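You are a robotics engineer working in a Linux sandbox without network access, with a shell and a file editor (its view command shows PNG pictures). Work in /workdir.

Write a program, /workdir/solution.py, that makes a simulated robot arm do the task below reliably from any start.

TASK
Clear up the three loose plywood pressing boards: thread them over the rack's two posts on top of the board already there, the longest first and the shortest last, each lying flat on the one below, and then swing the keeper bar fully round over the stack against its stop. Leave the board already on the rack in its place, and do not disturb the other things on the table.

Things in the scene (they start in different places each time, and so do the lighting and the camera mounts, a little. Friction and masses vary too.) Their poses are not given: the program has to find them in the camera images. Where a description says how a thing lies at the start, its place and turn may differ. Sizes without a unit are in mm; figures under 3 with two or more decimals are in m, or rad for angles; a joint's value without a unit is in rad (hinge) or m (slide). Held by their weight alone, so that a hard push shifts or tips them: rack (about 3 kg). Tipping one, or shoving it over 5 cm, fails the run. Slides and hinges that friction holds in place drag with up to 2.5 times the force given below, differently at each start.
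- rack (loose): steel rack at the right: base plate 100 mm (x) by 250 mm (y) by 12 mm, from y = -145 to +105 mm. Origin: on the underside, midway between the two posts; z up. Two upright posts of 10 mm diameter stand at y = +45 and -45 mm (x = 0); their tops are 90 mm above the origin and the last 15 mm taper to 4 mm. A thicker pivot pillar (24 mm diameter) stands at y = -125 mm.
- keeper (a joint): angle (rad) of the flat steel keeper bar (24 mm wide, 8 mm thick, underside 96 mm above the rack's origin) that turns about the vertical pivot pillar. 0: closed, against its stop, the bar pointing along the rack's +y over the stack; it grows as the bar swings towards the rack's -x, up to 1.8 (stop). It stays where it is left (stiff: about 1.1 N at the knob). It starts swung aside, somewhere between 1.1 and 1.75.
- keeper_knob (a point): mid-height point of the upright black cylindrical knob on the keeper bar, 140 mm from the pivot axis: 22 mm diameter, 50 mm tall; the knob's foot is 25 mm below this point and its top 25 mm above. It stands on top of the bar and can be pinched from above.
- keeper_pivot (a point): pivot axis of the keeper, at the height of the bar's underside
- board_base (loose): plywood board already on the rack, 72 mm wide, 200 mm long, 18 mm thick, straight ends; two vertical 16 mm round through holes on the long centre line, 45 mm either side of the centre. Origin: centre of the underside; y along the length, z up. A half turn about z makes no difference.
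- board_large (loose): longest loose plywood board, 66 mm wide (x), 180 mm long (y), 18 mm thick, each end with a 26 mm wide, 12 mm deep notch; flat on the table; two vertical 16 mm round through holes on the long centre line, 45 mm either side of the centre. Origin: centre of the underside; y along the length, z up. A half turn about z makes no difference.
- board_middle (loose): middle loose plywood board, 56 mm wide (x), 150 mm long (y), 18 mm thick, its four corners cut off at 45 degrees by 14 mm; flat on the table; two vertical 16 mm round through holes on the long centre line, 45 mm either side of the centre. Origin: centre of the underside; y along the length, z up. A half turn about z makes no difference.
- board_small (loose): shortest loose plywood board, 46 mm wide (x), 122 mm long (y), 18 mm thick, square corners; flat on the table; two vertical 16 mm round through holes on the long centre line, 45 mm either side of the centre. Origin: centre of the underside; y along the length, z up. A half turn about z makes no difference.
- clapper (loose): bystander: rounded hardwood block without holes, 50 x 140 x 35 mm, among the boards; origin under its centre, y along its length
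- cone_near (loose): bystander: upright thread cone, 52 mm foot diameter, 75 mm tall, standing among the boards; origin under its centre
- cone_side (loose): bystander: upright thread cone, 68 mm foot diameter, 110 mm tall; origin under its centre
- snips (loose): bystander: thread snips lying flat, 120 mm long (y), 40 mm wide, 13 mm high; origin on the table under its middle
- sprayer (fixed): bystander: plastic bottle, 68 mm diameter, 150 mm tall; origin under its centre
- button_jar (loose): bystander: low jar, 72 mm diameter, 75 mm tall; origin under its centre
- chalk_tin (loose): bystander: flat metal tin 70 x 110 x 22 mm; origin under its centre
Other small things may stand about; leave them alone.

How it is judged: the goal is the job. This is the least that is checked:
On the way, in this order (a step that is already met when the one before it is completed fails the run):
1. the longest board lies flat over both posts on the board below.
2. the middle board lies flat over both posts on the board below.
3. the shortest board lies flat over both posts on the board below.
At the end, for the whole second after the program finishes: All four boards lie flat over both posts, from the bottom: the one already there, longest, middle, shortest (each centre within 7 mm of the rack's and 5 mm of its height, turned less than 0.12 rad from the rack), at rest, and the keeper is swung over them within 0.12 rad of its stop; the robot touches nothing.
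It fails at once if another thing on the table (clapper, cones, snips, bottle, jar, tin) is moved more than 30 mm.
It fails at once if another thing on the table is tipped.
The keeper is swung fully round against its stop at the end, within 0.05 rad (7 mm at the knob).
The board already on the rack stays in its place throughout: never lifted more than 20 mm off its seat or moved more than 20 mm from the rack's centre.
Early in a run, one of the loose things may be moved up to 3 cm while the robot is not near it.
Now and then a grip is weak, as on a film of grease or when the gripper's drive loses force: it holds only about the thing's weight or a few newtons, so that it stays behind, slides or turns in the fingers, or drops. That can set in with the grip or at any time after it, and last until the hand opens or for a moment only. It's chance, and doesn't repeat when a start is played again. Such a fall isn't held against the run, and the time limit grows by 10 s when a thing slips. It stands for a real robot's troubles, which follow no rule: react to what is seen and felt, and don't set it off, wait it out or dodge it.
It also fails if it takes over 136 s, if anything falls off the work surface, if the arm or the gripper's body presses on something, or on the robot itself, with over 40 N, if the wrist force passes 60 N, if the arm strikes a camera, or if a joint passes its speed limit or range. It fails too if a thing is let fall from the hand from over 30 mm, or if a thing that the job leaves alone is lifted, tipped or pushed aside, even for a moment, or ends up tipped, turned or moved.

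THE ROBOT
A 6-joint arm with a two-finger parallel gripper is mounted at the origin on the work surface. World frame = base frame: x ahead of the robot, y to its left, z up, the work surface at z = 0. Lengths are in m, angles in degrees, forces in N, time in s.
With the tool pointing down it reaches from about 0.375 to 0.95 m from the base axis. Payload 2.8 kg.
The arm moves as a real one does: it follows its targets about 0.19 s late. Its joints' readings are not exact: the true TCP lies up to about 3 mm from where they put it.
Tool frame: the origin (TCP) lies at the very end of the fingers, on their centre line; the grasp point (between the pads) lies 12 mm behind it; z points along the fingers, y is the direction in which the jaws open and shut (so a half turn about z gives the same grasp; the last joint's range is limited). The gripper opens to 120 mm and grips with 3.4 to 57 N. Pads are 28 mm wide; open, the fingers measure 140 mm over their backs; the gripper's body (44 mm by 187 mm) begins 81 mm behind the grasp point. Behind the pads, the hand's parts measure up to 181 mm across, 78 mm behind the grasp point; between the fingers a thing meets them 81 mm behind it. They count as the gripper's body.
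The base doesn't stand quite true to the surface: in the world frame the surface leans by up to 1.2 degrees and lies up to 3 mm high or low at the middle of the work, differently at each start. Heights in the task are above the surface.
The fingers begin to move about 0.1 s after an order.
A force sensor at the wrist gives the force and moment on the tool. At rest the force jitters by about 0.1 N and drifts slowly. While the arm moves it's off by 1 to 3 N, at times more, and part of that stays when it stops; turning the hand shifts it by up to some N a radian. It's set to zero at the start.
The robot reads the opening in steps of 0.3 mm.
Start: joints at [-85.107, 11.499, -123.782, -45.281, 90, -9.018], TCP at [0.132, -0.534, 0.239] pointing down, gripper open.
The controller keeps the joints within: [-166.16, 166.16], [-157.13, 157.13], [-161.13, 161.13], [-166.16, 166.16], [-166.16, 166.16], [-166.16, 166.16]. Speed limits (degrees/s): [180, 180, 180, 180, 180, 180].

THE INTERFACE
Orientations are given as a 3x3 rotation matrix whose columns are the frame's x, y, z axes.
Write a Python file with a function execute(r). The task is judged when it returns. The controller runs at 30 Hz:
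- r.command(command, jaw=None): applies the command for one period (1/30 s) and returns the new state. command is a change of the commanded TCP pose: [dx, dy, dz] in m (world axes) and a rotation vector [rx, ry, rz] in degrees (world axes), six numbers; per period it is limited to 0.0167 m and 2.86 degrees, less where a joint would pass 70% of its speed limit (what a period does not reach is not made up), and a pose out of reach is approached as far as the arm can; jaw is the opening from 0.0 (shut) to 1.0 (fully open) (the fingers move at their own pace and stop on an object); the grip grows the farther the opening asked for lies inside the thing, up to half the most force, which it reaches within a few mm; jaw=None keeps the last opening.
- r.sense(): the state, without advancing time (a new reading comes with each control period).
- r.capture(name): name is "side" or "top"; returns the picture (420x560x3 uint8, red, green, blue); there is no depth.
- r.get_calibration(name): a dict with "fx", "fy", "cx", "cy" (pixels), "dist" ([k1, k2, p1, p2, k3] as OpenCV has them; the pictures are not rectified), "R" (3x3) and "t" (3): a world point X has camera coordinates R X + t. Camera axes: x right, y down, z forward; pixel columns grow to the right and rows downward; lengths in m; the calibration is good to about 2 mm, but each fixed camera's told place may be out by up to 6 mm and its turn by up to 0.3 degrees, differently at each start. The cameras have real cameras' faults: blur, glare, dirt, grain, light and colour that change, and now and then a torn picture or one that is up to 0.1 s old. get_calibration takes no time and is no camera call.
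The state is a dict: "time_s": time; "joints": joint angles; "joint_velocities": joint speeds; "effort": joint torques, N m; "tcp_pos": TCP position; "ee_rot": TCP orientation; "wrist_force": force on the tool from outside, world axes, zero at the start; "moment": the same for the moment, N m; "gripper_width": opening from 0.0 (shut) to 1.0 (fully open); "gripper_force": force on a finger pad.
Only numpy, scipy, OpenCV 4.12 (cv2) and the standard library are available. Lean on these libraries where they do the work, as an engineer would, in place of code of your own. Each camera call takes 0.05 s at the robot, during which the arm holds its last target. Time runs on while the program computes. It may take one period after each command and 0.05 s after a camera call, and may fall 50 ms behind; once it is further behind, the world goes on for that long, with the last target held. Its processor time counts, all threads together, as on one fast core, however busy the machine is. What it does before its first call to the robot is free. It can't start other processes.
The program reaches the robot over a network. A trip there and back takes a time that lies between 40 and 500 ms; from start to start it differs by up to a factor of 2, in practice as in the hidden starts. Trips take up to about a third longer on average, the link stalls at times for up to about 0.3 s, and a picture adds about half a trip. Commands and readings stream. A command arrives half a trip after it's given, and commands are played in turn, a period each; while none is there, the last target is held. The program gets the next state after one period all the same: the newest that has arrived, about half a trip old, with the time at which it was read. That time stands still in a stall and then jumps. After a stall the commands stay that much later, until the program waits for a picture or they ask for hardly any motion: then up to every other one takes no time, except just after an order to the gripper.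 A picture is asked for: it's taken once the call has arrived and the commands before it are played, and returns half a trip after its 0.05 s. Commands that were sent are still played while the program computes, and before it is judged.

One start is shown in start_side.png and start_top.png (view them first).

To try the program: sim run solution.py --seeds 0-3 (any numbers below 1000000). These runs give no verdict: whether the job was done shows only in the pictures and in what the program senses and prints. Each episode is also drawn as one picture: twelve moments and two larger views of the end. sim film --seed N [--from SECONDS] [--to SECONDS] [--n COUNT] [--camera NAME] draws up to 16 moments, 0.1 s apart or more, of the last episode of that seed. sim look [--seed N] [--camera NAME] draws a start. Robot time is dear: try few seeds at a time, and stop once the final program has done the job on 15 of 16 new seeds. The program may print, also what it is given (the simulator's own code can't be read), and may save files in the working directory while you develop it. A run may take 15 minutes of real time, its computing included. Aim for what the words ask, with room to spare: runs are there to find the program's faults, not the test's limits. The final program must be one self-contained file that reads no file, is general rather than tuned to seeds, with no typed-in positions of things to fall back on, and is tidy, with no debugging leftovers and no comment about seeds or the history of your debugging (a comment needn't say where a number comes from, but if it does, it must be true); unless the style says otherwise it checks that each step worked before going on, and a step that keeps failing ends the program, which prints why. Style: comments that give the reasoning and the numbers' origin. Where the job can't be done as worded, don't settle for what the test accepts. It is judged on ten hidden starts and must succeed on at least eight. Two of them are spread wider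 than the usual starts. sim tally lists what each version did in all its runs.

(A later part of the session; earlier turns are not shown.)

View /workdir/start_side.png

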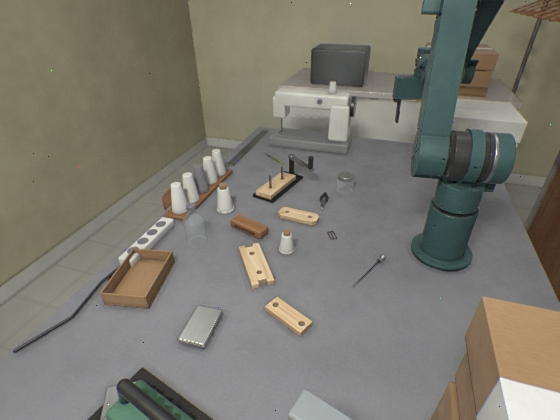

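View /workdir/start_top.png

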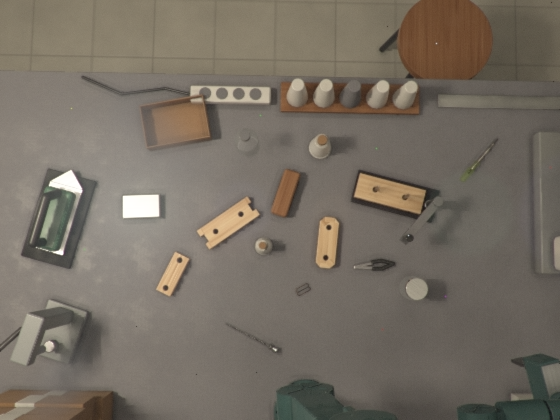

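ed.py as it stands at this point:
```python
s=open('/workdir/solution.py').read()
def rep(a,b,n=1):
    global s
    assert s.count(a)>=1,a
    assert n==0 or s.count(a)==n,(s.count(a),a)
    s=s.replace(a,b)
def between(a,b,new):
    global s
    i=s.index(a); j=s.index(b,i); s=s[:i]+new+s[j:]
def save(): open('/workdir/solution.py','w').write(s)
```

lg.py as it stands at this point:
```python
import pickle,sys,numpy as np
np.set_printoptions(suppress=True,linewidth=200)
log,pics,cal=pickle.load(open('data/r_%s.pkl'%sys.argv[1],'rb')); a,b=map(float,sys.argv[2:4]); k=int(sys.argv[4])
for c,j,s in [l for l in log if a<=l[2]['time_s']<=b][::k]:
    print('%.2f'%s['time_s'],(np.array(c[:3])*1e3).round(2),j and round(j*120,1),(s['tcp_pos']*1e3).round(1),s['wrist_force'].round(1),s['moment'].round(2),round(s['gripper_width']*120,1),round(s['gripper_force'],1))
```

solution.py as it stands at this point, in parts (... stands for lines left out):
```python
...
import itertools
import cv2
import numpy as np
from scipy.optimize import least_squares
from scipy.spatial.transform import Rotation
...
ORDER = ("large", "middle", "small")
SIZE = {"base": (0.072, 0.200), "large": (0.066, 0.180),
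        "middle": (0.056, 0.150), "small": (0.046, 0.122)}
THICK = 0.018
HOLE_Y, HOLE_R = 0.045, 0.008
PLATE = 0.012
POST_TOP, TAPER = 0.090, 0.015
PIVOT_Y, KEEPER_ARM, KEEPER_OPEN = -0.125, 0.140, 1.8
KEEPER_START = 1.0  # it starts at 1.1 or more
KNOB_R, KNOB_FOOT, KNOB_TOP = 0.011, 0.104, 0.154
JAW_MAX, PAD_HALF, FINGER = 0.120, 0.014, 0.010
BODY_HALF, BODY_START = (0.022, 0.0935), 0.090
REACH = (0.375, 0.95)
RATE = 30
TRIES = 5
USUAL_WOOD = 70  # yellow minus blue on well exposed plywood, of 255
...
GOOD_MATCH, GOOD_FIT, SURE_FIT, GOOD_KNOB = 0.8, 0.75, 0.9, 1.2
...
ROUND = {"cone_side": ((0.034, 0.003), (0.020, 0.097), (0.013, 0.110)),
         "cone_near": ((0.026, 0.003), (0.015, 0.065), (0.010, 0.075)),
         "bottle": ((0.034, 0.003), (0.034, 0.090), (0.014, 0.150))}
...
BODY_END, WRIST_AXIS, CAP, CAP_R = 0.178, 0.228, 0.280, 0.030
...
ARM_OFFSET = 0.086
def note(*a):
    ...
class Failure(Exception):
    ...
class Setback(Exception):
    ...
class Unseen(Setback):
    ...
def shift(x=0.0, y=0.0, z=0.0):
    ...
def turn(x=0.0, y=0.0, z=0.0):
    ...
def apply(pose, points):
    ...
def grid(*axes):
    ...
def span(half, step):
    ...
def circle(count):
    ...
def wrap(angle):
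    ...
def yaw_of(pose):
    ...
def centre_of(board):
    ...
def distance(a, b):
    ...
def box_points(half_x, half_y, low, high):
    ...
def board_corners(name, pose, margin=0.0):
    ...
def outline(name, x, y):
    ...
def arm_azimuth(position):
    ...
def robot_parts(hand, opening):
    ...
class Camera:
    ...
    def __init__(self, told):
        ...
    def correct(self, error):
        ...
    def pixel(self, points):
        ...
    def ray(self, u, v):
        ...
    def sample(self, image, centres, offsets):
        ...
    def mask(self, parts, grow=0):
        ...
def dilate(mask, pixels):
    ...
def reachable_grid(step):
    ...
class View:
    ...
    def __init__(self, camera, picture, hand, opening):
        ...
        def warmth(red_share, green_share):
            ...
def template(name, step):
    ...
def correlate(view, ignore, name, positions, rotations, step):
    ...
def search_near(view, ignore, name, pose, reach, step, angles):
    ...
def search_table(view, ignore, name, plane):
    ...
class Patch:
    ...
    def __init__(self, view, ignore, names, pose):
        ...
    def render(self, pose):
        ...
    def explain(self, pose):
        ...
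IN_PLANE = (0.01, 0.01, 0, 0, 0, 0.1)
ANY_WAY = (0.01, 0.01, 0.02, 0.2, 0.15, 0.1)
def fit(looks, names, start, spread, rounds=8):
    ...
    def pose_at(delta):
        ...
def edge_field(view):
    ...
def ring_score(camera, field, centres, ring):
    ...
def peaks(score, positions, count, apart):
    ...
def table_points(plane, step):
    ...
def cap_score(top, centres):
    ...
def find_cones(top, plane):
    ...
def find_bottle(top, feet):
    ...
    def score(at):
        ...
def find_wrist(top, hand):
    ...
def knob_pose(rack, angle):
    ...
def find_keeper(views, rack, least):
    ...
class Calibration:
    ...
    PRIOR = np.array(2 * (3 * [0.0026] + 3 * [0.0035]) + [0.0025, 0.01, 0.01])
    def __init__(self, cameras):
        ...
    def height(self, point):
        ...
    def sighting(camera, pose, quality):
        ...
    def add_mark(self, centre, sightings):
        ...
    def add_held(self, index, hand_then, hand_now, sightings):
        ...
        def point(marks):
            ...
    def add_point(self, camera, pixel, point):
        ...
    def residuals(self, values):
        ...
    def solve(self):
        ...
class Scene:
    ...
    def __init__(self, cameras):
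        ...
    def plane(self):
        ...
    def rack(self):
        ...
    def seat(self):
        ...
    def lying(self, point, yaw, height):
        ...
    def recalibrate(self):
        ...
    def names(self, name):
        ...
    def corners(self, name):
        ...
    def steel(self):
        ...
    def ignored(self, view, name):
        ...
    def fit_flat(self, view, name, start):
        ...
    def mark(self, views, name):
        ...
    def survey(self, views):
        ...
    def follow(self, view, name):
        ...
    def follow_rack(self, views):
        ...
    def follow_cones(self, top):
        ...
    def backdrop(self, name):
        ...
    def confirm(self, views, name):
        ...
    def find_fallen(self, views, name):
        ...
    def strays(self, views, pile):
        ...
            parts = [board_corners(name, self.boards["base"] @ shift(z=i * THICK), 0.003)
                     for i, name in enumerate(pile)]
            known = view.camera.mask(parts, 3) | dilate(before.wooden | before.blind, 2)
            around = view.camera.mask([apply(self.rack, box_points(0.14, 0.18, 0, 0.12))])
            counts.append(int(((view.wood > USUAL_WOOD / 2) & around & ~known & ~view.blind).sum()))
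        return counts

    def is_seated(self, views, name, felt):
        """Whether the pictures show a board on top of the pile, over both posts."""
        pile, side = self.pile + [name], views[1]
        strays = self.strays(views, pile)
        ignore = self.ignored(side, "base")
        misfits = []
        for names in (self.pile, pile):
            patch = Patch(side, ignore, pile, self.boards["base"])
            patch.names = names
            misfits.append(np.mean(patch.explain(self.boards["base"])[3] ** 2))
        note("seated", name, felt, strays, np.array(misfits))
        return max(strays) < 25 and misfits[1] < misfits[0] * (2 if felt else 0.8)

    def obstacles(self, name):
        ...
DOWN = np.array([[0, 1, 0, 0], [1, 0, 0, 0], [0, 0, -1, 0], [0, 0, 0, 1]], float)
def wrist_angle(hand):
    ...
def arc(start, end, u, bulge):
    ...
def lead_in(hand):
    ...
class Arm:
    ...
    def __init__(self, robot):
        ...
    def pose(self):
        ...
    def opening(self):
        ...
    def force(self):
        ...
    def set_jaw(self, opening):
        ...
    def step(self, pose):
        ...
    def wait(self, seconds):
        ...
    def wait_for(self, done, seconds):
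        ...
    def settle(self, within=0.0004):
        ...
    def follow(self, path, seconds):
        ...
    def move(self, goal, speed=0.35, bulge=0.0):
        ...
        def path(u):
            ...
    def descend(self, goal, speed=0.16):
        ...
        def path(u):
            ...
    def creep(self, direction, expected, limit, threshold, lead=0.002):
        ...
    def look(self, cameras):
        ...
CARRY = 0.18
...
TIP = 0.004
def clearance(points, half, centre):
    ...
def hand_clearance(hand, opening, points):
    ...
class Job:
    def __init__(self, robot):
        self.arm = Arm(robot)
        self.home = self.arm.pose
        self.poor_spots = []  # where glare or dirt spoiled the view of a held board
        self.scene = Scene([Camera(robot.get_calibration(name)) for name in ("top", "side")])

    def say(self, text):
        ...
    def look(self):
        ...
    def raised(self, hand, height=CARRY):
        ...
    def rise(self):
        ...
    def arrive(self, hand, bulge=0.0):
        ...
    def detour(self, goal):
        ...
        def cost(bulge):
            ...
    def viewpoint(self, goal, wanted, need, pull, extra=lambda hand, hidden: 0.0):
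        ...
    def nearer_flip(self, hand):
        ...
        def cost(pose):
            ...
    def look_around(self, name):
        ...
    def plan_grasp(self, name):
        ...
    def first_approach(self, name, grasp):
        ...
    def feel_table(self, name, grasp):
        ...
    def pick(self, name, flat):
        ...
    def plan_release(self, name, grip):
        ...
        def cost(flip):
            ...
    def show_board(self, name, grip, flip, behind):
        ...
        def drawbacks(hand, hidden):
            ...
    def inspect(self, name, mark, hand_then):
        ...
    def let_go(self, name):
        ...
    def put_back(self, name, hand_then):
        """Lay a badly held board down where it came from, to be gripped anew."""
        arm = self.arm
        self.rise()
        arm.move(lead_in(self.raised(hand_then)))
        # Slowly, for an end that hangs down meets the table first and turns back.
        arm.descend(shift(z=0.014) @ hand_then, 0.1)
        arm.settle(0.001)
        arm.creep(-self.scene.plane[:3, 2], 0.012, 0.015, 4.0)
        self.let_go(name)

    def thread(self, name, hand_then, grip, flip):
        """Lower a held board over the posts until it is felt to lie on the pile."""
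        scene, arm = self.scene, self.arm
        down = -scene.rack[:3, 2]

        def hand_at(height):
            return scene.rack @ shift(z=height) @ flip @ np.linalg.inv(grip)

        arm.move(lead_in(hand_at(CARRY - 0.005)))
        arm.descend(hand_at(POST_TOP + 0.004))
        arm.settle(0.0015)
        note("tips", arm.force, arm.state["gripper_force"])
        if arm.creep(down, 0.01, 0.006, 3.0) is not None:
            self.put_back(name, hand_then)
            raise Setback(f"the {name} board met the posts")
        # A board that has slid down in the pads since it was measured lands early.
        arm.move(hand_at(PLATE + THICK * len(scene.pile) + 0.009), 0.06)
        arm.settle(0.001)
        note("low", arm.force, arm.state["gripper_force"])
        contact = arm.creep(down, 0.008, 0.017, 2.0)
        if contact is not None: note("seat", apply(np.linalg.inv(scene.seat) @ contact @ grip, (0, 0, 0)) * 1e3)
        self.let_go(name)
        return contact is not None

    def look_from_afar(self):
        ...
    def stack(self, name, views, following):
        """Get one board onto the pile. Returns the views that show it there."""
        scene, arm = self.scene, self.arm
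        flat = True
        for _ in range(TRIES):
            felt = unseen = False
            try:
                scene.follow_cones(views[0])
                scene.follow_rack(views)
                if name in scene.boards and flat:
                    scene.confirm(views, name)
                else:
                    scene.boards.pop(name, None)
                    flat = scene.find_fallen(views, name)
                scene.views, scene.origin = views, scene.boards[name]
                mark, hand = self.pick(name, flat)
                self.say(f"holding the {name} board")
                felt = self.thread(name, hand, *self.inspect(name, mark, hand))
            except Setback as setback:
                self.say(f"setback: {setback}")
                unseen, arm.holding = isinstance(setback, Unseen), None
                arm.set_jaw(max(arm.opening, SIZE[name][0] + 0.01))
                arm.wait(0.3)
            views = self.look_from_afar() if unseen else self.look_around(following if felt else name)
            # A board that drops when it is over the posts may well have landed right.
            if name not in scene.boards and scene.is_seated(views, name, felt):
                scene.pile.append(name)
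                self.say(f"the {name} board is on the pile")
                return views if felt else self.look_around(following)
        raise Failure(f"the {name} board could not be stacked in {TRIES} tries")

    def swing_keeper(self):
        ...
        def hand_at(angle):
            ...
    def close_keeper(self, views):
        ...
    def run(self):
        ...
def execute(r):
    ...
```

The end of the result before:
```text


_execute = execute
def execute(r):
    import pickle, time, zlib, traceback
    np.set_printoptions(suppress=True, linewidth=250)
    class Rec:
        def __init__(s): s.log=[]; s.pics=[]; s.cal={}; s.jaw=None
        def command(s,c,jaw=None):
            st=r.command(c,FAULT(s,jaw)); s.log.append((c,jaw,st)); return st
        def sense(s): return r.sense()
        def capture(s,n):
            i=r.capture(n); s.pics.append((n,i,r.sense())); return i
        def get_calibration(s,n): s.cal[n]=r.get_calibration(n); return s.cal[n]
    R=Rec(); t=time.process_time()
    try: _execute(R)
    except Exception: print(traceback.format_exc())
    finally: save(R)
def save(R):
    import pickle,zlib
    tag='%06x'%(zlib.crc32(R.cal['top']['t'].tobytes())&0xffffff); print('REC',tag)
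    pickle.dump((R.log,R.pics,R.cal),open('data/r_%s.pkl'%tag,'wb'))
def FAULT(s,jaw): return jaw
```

```bash
cd /workdir; cat > e.py <<'E'
from ed import *
rep("def is_seated(self, views, name, felt):","def is_seated(self, views, name):")
rep('note("seated", name, felt, strays','note("seated", name, strays')
rep("misfits[0] * (2 if felt else 0.8)","1.5 * misfits[0]")
rep('''        self.poor_spots = []''','''        self.over_posts = False  # whether the current board was last held above the posts
        self.poor_spots = []''')
rep('''        arm.move(lead_in(hand_at(CARRY - 0.005)))
''','''        arm.move(lead_in(hand_at(CARRY - 0.005)))
        self.over_posts = True
''')
rep('''        arm = self.arm
        self.rise()
        arm.move(lead_in(self.raised(hand_then)))
''','''        arm = self.arm
        self.rise()
        self.over_posts = False
        arm.move(lead_in(self.raised(hand_then)))
''')
rep("            felt = unseen = False\n","            felt = unseen = self.over_posts = False\n")
rep("if name not in scene.boards and scene.is_seated(views, name, felt):","if self.over_posts and scene.is_seated(views, name):")
rep("scene.views, scene.origin = views, scene.boards[name]","scene.views, scene.origin = views, scene.boards[name]")
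save()
E
python3 e.py
cat > go.sh <<'E'
n=dev$3; cat solution.py rec.txt $2 > $n.py; sim run $n.py --seeds $1 > $n.txt; cat $n.txt >> all.txt
grep -v "^    \(mark\|survey\|cal\|tips\|resync\|knob\|rack\)" $n.txt
E
(cat fault.txt; echo "_arm('thread','large',45)") > f2.txt
sh go.sh 102,104 "" a > oa.txt & sh go.sh 100 f1.txt b > ob.txt & sh go.sh 101 f2.txt c > oc.txt; wait; cat oa.txt ob.txt oc.txt
```

```text
seed 102: ran (95.67 s, 1.57 s of it while the program computed)
  peaks (forces smoothed over 0.04 s; joint_speed as a share of its limit): {'wrist_N': 23.82, 'joint_speed': 0.5}
  printed:
    confirm large 0.999 0.022
    grasp large body 0.031 fingers 0.046 open 0.09 lean 0.0 along 0.0
    wrist [-0.5 -2.   0. ] 9.401 6.614
    hover 0.797 [ 1.12  -2.729 -0.025]
    touch -3.208
    grip 65.908 28.499 [ 0.177 -0.014 -0.488]
      17.5 s  holding the large board
    spot [-0.001  0.23 ]
    held large 0.82 [ 2.715  4.478 -0.055] -0.784 False 0.995 28.496
    top [2.679 4.632 0.   ] -0.059
    low [-0.549 -0.05  -1.205] 28.496
    seat [ 0.387 -0.25  -1.025]
    seated large [0, 0] [53.29  48.531]
      34.0 s  the large board is on the pile
    confirm middle 0.998 0.0
    grasp middle body 0.054 fingers 0.054 open 0.08 lean 0.0 along 0.0
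    touch -0.081
    grip 55.835 28.577 [ 0.229  0.178 -0.206]
      41.9 s  holding the middle board
    spot [0.102 0.073]
    held middle 0.791 [-0.118  0.247  0.952] 1.637 False 0.985 28.499
    top [-0.136  0.136  0.   ] -0.267
    low [ 0.265 -0.084 -0.913] 28.501
    seat [ 0.512 -0.374 -1.416]
    seated middle [0, 0] [32.867 34.808]
      58.4 s  the middle board is on the pile
    confirm small 0.998 0.0
    grasp small body 1.0 fingers 1.0 open 0.07 lean 0.0 along 0.0
    touch 0.381
    grip 45.761 28.473 [-0.196  0.393 -0.199]
      65.5 s  holding the small board
    spot [-0.095  0.002]
    held small 0.744 [ 1.347 -0.55  -0.206] -1.143 False 0.971 28.466
    top [ 1.25  -0.272  0.   ] -0.065
    low [-0.492  0.369 -1.319] 28.465
    seat [-0.465  0.254 -0.927]
    seated small [0, 0] [40.205 42.082]
      81.1 s  the small board is on the pile
    keeper [-1.686 -0.211 -1.443]
    stop [-0.01   1.138 -0.042]
      94.0 s  the keeper is against its stop
      94.0 s  done
    REC 8ca6f1
seed 104: ran (102.9 s, 2.47 s of it while the program computed)
  peaks (forces smoothed over 0.04 s; joint_speed as a share of its limit): {'wrist_N': 23.0, 'joint_speed': 0.46}
  printed:
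    confirm large 0.998 0.0
    grasp large body 0.099 fingers 0.088 open 0.09 lean 0.0 along 0.0
    wrist [-7.5  2.5  0. ] 9.17 6.177
    hover 0.776 [ 1.687 -4.485 -0.003]
    touch -2.071
    grip 65.908 28.582 [ 0.19   0.285 -0.74 ]
      15.0 s  holding the large board
    spot [0.13 0.13]
    held large 0.694 [-0.733 -0.638  0.52 ] -0.325 False 0.99 28.487
    top [-0.849 -0.569  0.   ] 0.04
    low [-0.421 -0.19  -1.056] 28.488
    seat [ 0.406 -0.037 -1.774]
    seated large [0, 0] [79.929 49.247]
      28.9 s  the large board is on the pile
    confirm middle 0.996 0.022
    grasp middle body 0.02 fingers 0.028 open 0.08 lean -0.48 along 0.0
    touch 0.736
    grip 55.835 28.634 [-0.103 -0.464  0.35 ]
      36.0 s  holding the middle board
    spot [-0.1    0.049]
    held middle 0.5 [0.483 0.239 0.501] -5.085 False 0.993 28.493
    top [0.535 0.644 0.   ] -0.043
    low [-0.359 -0.071 -1.361] 28.494
    seat [ 0.268 -0.26  -2.553]
    seated middle [0, 0] [42.812 32.265]
      49.8 s  the middle board is on the pile
    confirm small 0.998 0.0
    grasp small body 0.028 fingers 0.043 open 0.07 lean 0.0 along 0.0
    touch 2.898
    grip 45.761 28.56 [-0.205 -0.16  -0.219]
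      56.1 s  setback: the board slipped out of the fingers
    search 0.955 [0.445 0.294 0.002]
    fallen 0.999 0.971 [-0.965  1.771 -2.24   0.496]
    aslant 0.971 [-0.965  1.771 -2.24   0.496]
    grasp small body 0.027 fingers 0.042 open 0.07 lean 0.0 along 0.0
    touch 0.326
    grip 45.761 28.481 [0.096 0.495 0.001]
      65.9 s  setback: the board slipped out of the fingers
    search 0.96 [0.445 0.294 0.002]
    fallen 0.999 0.87 [1.697 5.013 2.769 6.085]
    aslant 0.87 [1.697 5.013 2.769 6.085]
    grasp small body 0.027 fingers 0.044 open 0.07 lean 0.0 along 0.0
    touch 0.189
    grip 45.761 27.234 [-0.047 -0.051  0.485]
      76.7 s  holding the small board
    spot [ 0.084 -0.03 ]
    held small 0.804 [-2.332 -0.906 -2.624] 2.996 False 0.986 28.491
    top [-1.487 -2.    -0.   ] 0.023
    low [-0.353  0.24  -0.446] 28.489
    seat [-0.133 -0.107  0.59 ]
    seated small [0, 0] [40.385 38.649]
      91.1 s  the small board is on the pile
    keeper [-1.702 -0.321 -1.16 ]
    stop [-0.046 -0.703  0.04 ]
     101.3 s  the keeper is against its stop
     101.3 s  done
    REC 2bdbd9
seed 102 drawn, picture: /workdir/pics/film_24_102.png
seed 104 drawn, picture: /workdir/pics/film_24_104.png
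2 run
seed 100: ran (108.52 s, 1.65 s of it while the program computed)
  peaks (forces smoothed over 0.04 s; joint_speed as a share of its limit): {'wrist_N': 22.47, 'joint_speed': 0.41}
  printed:
    confirm large 0.994 0.0
    grasp large body 0.069 fingers 0.092 open 0.09 lean 0.0 along 0.0
    wrist [-2. -4.  0.] 8.122 6.253
    hover 0.991 [-0.055  0.618  0.002]
    touch -0.886
    grip 65.908 27.745 [-0.154  0.03  -0.46 ]
      18.1 s  holding the large board
    spot [0.104 0.18 ]
    INJECT 19.025 [0.67948694 0.03887282 0.17946445]
      19.9 s  setback: the board slipped out of the fingers
    search 0.951 [ 0.608 -0.05  -0.002]
    fallen 0.995 0.991 [0.493 0.737 0.373 0.617]
    aslant 0.991 [0.493 0.737 0.373 0.617]
    grasp large body 0.076 fingers 0.082 open 0.09 lean 0.0 along 0.0
    touch 0.453
    grip 65.908 28.498 [ 0.224  0.069 -0.489]
      30.9 s  holding the large board
    spot [0.104 0.18 ]
    held large 0.988 [-0.002 -0.417 -1.007] 0.25 False 0.992 28.499
    top [ 0.022 -0.506  0.   ] -0.103
    low [-0.481  0.185 -0.91 ] 28.499
    seat [ 0.374 -0.241  0.687]
    seated large [0, 0] [72.178 10.024]
      46.1 s  the large board is on the pile
    confirm middle 0.994 0.0
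    grasp middle body 0.169 fingers 0.167 open 0.08 lean 0.0 along 0.0
    touch -1.313
    grip 55.835 28.502 [0.27  0.213 0.16 ]
      54.5 s  holding the middle board
    spot [0.127 0.074]
    held middle 0.96 [ 1.994  0.53  -2.137] 0.872 False 0.996 28.5
    top [1.73  0.572 0.   ] -0.37
    low [ 0.15   0.216 -0.656] 28.5
    seat [ 0.525 -0.333  0.31 ]
    seated middle [0, 0] [30.528 14.844]
      71.4 s  the middle board is on the pile
    confirm small 0.996 0.021
    grasp small body 0.103 fingers 0.1 open 0.07 lean 0.0 along 0.0
    touch -0.044
    grip 45.761 28.562 [-0.154  0.055 -0.262]
      79.0 s  holding the small board
    spot [0.024 0.186]
    held small 0.984 [ 0.079 -0.279  0.04 ] 1.524 False 0.995 28.476
    top [ 0.018 -0.636  0.   ] -0.078
    low [-0.082  0.039 -0.365] 28.475
    seat [-0.076 -0.393  0.357]
    seated small [0, 0] [49.745 10.525]
      93.7 s  the small board is on the pile
    keeper [-2.556 -0.023 -1.578]
    stop [-0.038  0.758 -0.048]
     106.8 s  the keeper is against its stop
     106.8 s  done
    REC 4e76db
seed 100 drawn, picture: /workdir/pics/film_23_100.png
1 run
seed 101: ran (91.44 s, 1.72 s of it while the program computed)
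  peaks (forces smoothed over 0.04 s; joint_speed as a share of its limit): {'wrist_N': 17.07, 'joint_speed': 0.41}
  printed:
    confirm large 0.997 0.029
    grasp large body 0.046 fingers 0.065 open 0.09 lean 0.0 along 0.0
    wrist [-1.5 -1.   0. ] 7.766 6.045
    hover 0.841 [-1.154  3.152 -0.037]
    touch -1.938
    grip 65.908 28.569 [ 0.034 -0.386 -0.353]
      17.6 s  holding the large board
    spot [-0.16   0.084]
    held large 0.978 [ 0.399  1.131 -1.761] -0.96 False 0.986 28.477
    top [0.336 1.409 0.   ] 0.008
    INJECT 22.4833 [ 0.60933733 -0.11294187  0.1774393 ]
      23.4 s  setback: the board slipped out of the fingers
    seated large [0, 0] [34.726  7.206]
      27.1 s  the large board is on the pile
    confirm middle 0.998 0.0
    grasp middle body 0.055 fingers 0.064 open 0.08 lean 0.0 along 0.0
    touch 0.674
    grip 55.835 28.531 [ 0.047 -0.16  -0.333]
      37.7 s  holding the middle board
    spot [0.113 0.003]
    held middle 0.963 [1.258 0.282 1.025] -1.259 False 0.977 28.452
    top [ 1.337  0.338 -0.   ] -0.28
    low [-0.276 -0.328 -0.377] 28.452
    seat [ 0.387 -0.162 -0.555]
    seated middle [0, 0] [31.862  7.522]
      53.3 s  the middle board is on the pile
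    confirm small 0.999 0.0
    grasp small body 0.031 fingers 0.01 open 0.07 lean 0.0 along 0.0
    touch -0.243
    grip 45.761 28.495 [ 0.031 -0.198 -0.469]
      61.2 s  holding the small board
    spot [0.083 0.121]
    held small 0.951 [-0.695  0.73   1.568] -0.544 False 0.992 28.495
    top [-0.408  0.801 -0.   ] 0.004
    low [-0.463  0.028 -1.04 ] 28.495
    seat [ 0.083 -0.277 -0.506]
    seated small [0, 0] [33.902  6.922]
      76.2 s  the small board is on the pile
    keeper [-1.131 -0.861 -0.474]
    stop [0.011 0.271 0.204]
      89.8 s  the keeper is against its stop
      89.8 s  done
    REC bb9fc6
seed 101 drawn, picture: /workdir/pics/film_22_101.png
1 run
```

```bash
cd /workdir; python3 lg.py 2bdbd9 53.6 56.6 3; python3 lg.py 2bdbd9 63.6 66.2 3; sim film --seed 104 --from 54.6 --to 56.7 --n 8 --camera side; sim tally | tail -6
```

View /workdir/pics/film_24_104.png

```text
53.64 [-0.    0.   -0.36] 70.0 [447.7 293.6   5.6] [-0.7  0.3 -0.2] [ 0.   -0.01 -0.  ] 69.9 0.0
53.74 [-0.   0.  -0.4] 70.0 [447.7 293.6   4.4] [-0.1  0.1  0.1] [ 0.   -0.01 -0.  ] 69.9 0.0
53.84 [0. 0. 0.] 70.0 [447.6 293.6   3.6] [-0.2  0.1  0.1] [ 0.   -0.01 -0.01] 69.9 0.0
53.94 [0. 0. 0.] 70.0 [447.7 293.6   3.1] [ 0.  -0.4  0.5] [ 0.01 -0.02  0.  ] 69.9 0.0
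54.04 [0. 0. 0.] 70.0 [447.8 293.6   2.4] [-0.1  0.4  0.1] [ 0.01 -0.01  0.  ] 69.9 0.0
54.14 [ 0.01 -0.    1.98] 70.0 [447.9 293.8   2.1] [-5.1 -3.8 12.9] [-0.61  1.54  0.23] 69.9 6.3
54.23 [0.01 0.01 0.32] 70.0 [448.  293.9   2. ] [-7.6 -5.1 18.3] [-0.87  2.26  0.33] 69.9 9.1
54.35 [0.01 0.01 0.48] 70.0 [448.  293.9   2. ] [-8.2 -6.2 20.3] [-0.98  2.54  0.37] 69.9 10.1
54.44 [0.01 0.01 0.4 ] 70.0 [448.  293.9   2. ] [-8.4 -5.9 20.7] [-1.    2.59  0.37] 69.9 10.2
54.54 [0.   0.   0.12] 70.0 [448.  293.9   2. ] [-8.4 -6.1 20.8] [-1.    2.59  0.37] 69.9 10.2
54.63 [0. 0. 0.] 66.0 [448.  293.9   2. ] [-8.  -6.4 20.2] [-1.09  2.49  0.38] 69.9 10.0
54.74 [0. 0. 0.] 60.0 [448.  293.8   2. ] [-7.2 -4.5 13.1] [-0.85  1.92  0.34] 69.9 6.5
54.84 [0. 0. 0.] 54.0 [448.8 294.3   2.5] [ 0.5  1.3 -0.1] [ 0.04 -0.02 -0.01] 69.9 0.0
54.94 [0. 0. 0.] 48.0 [449.6 294.6   4.1] [-0.5  0.3 -0.6] [ 0.01  0.02 -0.  ] 69.6 0.0
55.04 [0. 0. 0.] 42.0 [450.5 294.9   5.8] [0.1 0.4 0.4] [ 0.01 -0.03 -0.01] 65.0 0.0
55.14 [0. 0. 0.] 40.0 [449.3 294.4   6. ] [-0.1  0.3 -0.4] [ 0.   -0.01 -0.  ] 59.3 0.0
55.24 [0. 0. 0.] 40.0 [448.7 294.2   6.2] [-0.5  0.   0.1] [ 0.   -0.02 -0.  ] 53.2 0.0
55.34 [0. 0. 0.] 40.0 [448.4 294.    6.3] [-0.2  0.2  0.1] [ 0.01 -0.01 -0.01] 47.2 0.0
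55.43 [0.   0.   0.21] 40.0 [448.2 293.9   6.3] [ 0.1  0.1 -0.3] [ 0.01 -0.07 -0.01] 45.8 28.5
55.54 [0.   0.   1.05] 40.0 [448.  293.9   6.3] [-0.1 -0.1  0.1] [ 0.01 -0.05 -0.01] 45.8 21.3
55.64 [0.   0.   2.66] 40.0 [447.9 293.8   6.3] [-0.  -0.1  0. ] [ 0.03 -0.05 -0.  ] 46.0 8.2
55.74 [0.  0.  4.8] 40.0 [447.9 293.8   6.3] [0.2 0.1 0.2] [ 0.04 -0.07 -0.  ] 46.0 8.1
55.84 [0.   0.   6.46] 40.0 [447.5 293.6   6.4] [ 0.1 -0.2 -0.5] [ 0.01 -0.04 -0.01] 46.0 8.1
55.92 [0.   0.   7.98] 40.0 [447.2 293.5   7.6] [-0.7  0.3  0.2] [-0.   -0.03 -0.  ] 46.0 8.1
56.03 [0.  0.  9.5] 40.0 [447.1 293.4  12.9] [ 0.2 -0.2 -1.2] [-0.01 -0.04 -0.  ] 45.8 8.1
56.13 [0. 0. 0.] 56.0 [447.2 293.4  23.2] [-0.4  1.  -0. ] [-0.   -0.01  0.  ] 42.6 0.0
56.23 [0. 0. 0.] 56.0 [447.4 293.5  38.8] [ 1.  -0.7  0.3] [-0.01 -0.01  0.  ] 40.3 0.0
56.35 [0. 0. 0.] 56.0 [447.4 293.5  62.8] [-2.7 -0.3 -0.7] [-0.   -0.03 -0.  ] 40.0 0.0
56.44 [0.   0.   0.07] 56.0 [447.7 293.7  86.2] [-1.7  0.2 -0.3] [-0.03  0.02 -0.  ] 40.0 0.0
56.54 [0.   0.   0.72] 56.0 [449.8 294.6 107.6] [1.  0.6 1.5] [-0.   -0.06 -0.01] 50.1 0.0
63.64 [0. 0. 0.] 70.0 [446.1 293.4   2.8] [-0.1  0.  -0.1] [-0.01 -0.02 -0.  ] 69.9 0.0
63.75 [-0.    0.   -0.02] 70.0 [446.2 293.5   2.7] [0.1 0.2 0.1] [ 0.   -0.02 -0.01] 69.9 0.0
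63.86 [-0.    0.   -0.23] 70.0 [446.2 293.5   2.1] [-1.3 -0.7  3.3] [-0.15  0.37  0.05] 69.9 1.6
63.96 [ 0.   -0.    0.12] 70.0 [446.3 293.5   2.1] [-4.3 -2.6 10.1] [-0.51  1.21  0.07] 69.9 5.0
64.06 [ 0.01 -0.    0.4 ] 70.0 [446.3 293.6   2. ] [-6.2 -3.9 13.9] [-0.71  1.66  0.09] 69.9 6.8
64.16 [ 0.01 -0.    0.48] 70.0 [446.3 293.6   2. ] [-7.3 -4.5 16.5] [-0.85  2.    0.11] 69.9 8.1
64.26 [ 0.01 -0.    0.32] 70.0 [446.3 293.6   2. ] [-8.4 -5.1 17.9] [-0.95  2.22  0.11] 69.9 8.8
64.36 [0. 0. 0.] 70.0 [446.3 293.6   2. ] [-8.3 -5.1 18.3] [-0.96  2.22  0.12] 69.9 9.0
64.45 [0. 0. 0.] 64.0 [446.4 293.6   2. ] [-8.1 -4.9 18.2] [-0.95  2.22  0.12] 69.9 9.0
64.56 [0. 0. 0.] 58.0 [446.4 293.6   2.2] [-4.2 -2.5  5.9] [-0.49  1.13  0.19] 69.9 2.8
64.64 [0. 0. 0.] 52.0 [447.  293.9   2.8] [ 0.4  0.4 -0.1] [ 0.01 -0.06 -0.01] 69.9 0.0
64.76 [0. 0. 0.] 46.0 [447.  294.    4.2] [ 0.2  0.5 -0.1] [ 0.   -0.01 -0.01] 68.5 0.0
64.86 [0. 0. 0.] 40.0 [447.4 294.2   5.4] [-0.1  0.1  0.3] [-0. -0.  0.] 63.3 0.0
64.96 [0. 0. 0.] 40.0 [447.7 294.3   6.1] [-0.5  0.3  0.4] [ 0.01 -0.01 -0.  ] 57.3 0.0
65.06 [0. 0. 0.] 40.0 [447.8 294.3   6.5] [-0.   0.2 -0. ] [-0.   -0.02 -0.  ] 51.2 0.0
65.14 [0. 0. 0.] 40.0 [447.7 294.4   6.6] [-0.2  0.4 -0.2] [ 0.04  0.05 -0.  ] 46.3 0.1
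65.26 [0.   0.   0.21] 40.0 [447.3 294.1   6.6] [0.1 0.1 0.6] [ 0.06 -0.13 -0.01] 45.8 28.5
65.36 [0.   0.   1.05] 40.0 [447.  294.    6.6] [0.5 0.2 0.7] [ 0.05 -0.09 -0.  ] 45.8 12.0
65.46 [0.   0.   2.66] 40.0 [446.6 293.7   6.3] [ 0.2 -0.1  0.1] [-0.   -0.08 -0.  ] 46.0 3.2
65.54 [0.  0.  4.8] 40.0 [446.3 293.6   6.2] [0.2 0.2 0.4] [ 0.   -0.09  0.  ] 46.0 3.1
65.63 [0.   0.   6.47] 40.0 [446.  293.5   6. ] [ 0.6 -0.  -0.7] [ 0.02 -0.08 -0.  ] 46.0 3.1
65.76 [0.   0.   7.99] 40.0 [445.6 293.3   8.1] [-0.   0.9 -0.5] [-0.03 -0.06  0.  ] 46.0 3.1
65.86 [0.   0.   9.52] 40.0 [445.4 293.2  13.4] [-0.3  0.3 -1.6] [-0.02 -0.06  0.  ] 46.0 3.1
65.96 [0. 0. 0.] 56.0 [445.5 293.3  24.2] [0.7 0.6 0.1] [-0.01 -0.02 -0.01] 42.3 0.0
66.06 [0. 0. 0.] 56.0 [445.6 293.3  40.1] [-0.7  0.7  0.3] [-0.   -0.02 -0.01] 40.3 0.0
66.16 [0. 0. 0.] 56.0 [445.7 293.3  60.7] [-0.2 -0.2 -1.9] [-0.   -0.01 -0.  ] 40.0 0.0
picture: /workdir/pics/part_0_104.png
version 5, dev.py: 4 runs, on seeds 11,14,18,21; peak wrist force 20 N, highest fall 0 mm, largest shift of a thing to be left alone 0 mm
version 6, dev.py: 8 runs, on seeds 100-107; peak wrist force 23 N, highest fall 0 mm, largest shift of a thing to be left alone 0 mm
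version 7, devc.py: 1 runs, on seeds 101; peak wrist force 17 N, highest fall 54 mm, largest shift of a thing to be left alone 0 mm
version 8, deva.py: 2 runs, on seeds 102,104; peak wrist force 24 N, highest fall 0 mm, largest shift of a thing to be left alone 0 mm
version 9, devb.py: 1 runs, on seeds 100; peak wrist force 22 N, highest fall 150 mm, largest shift of a thing to be left alone 0 mm
The program as it stands hasn't run.
```

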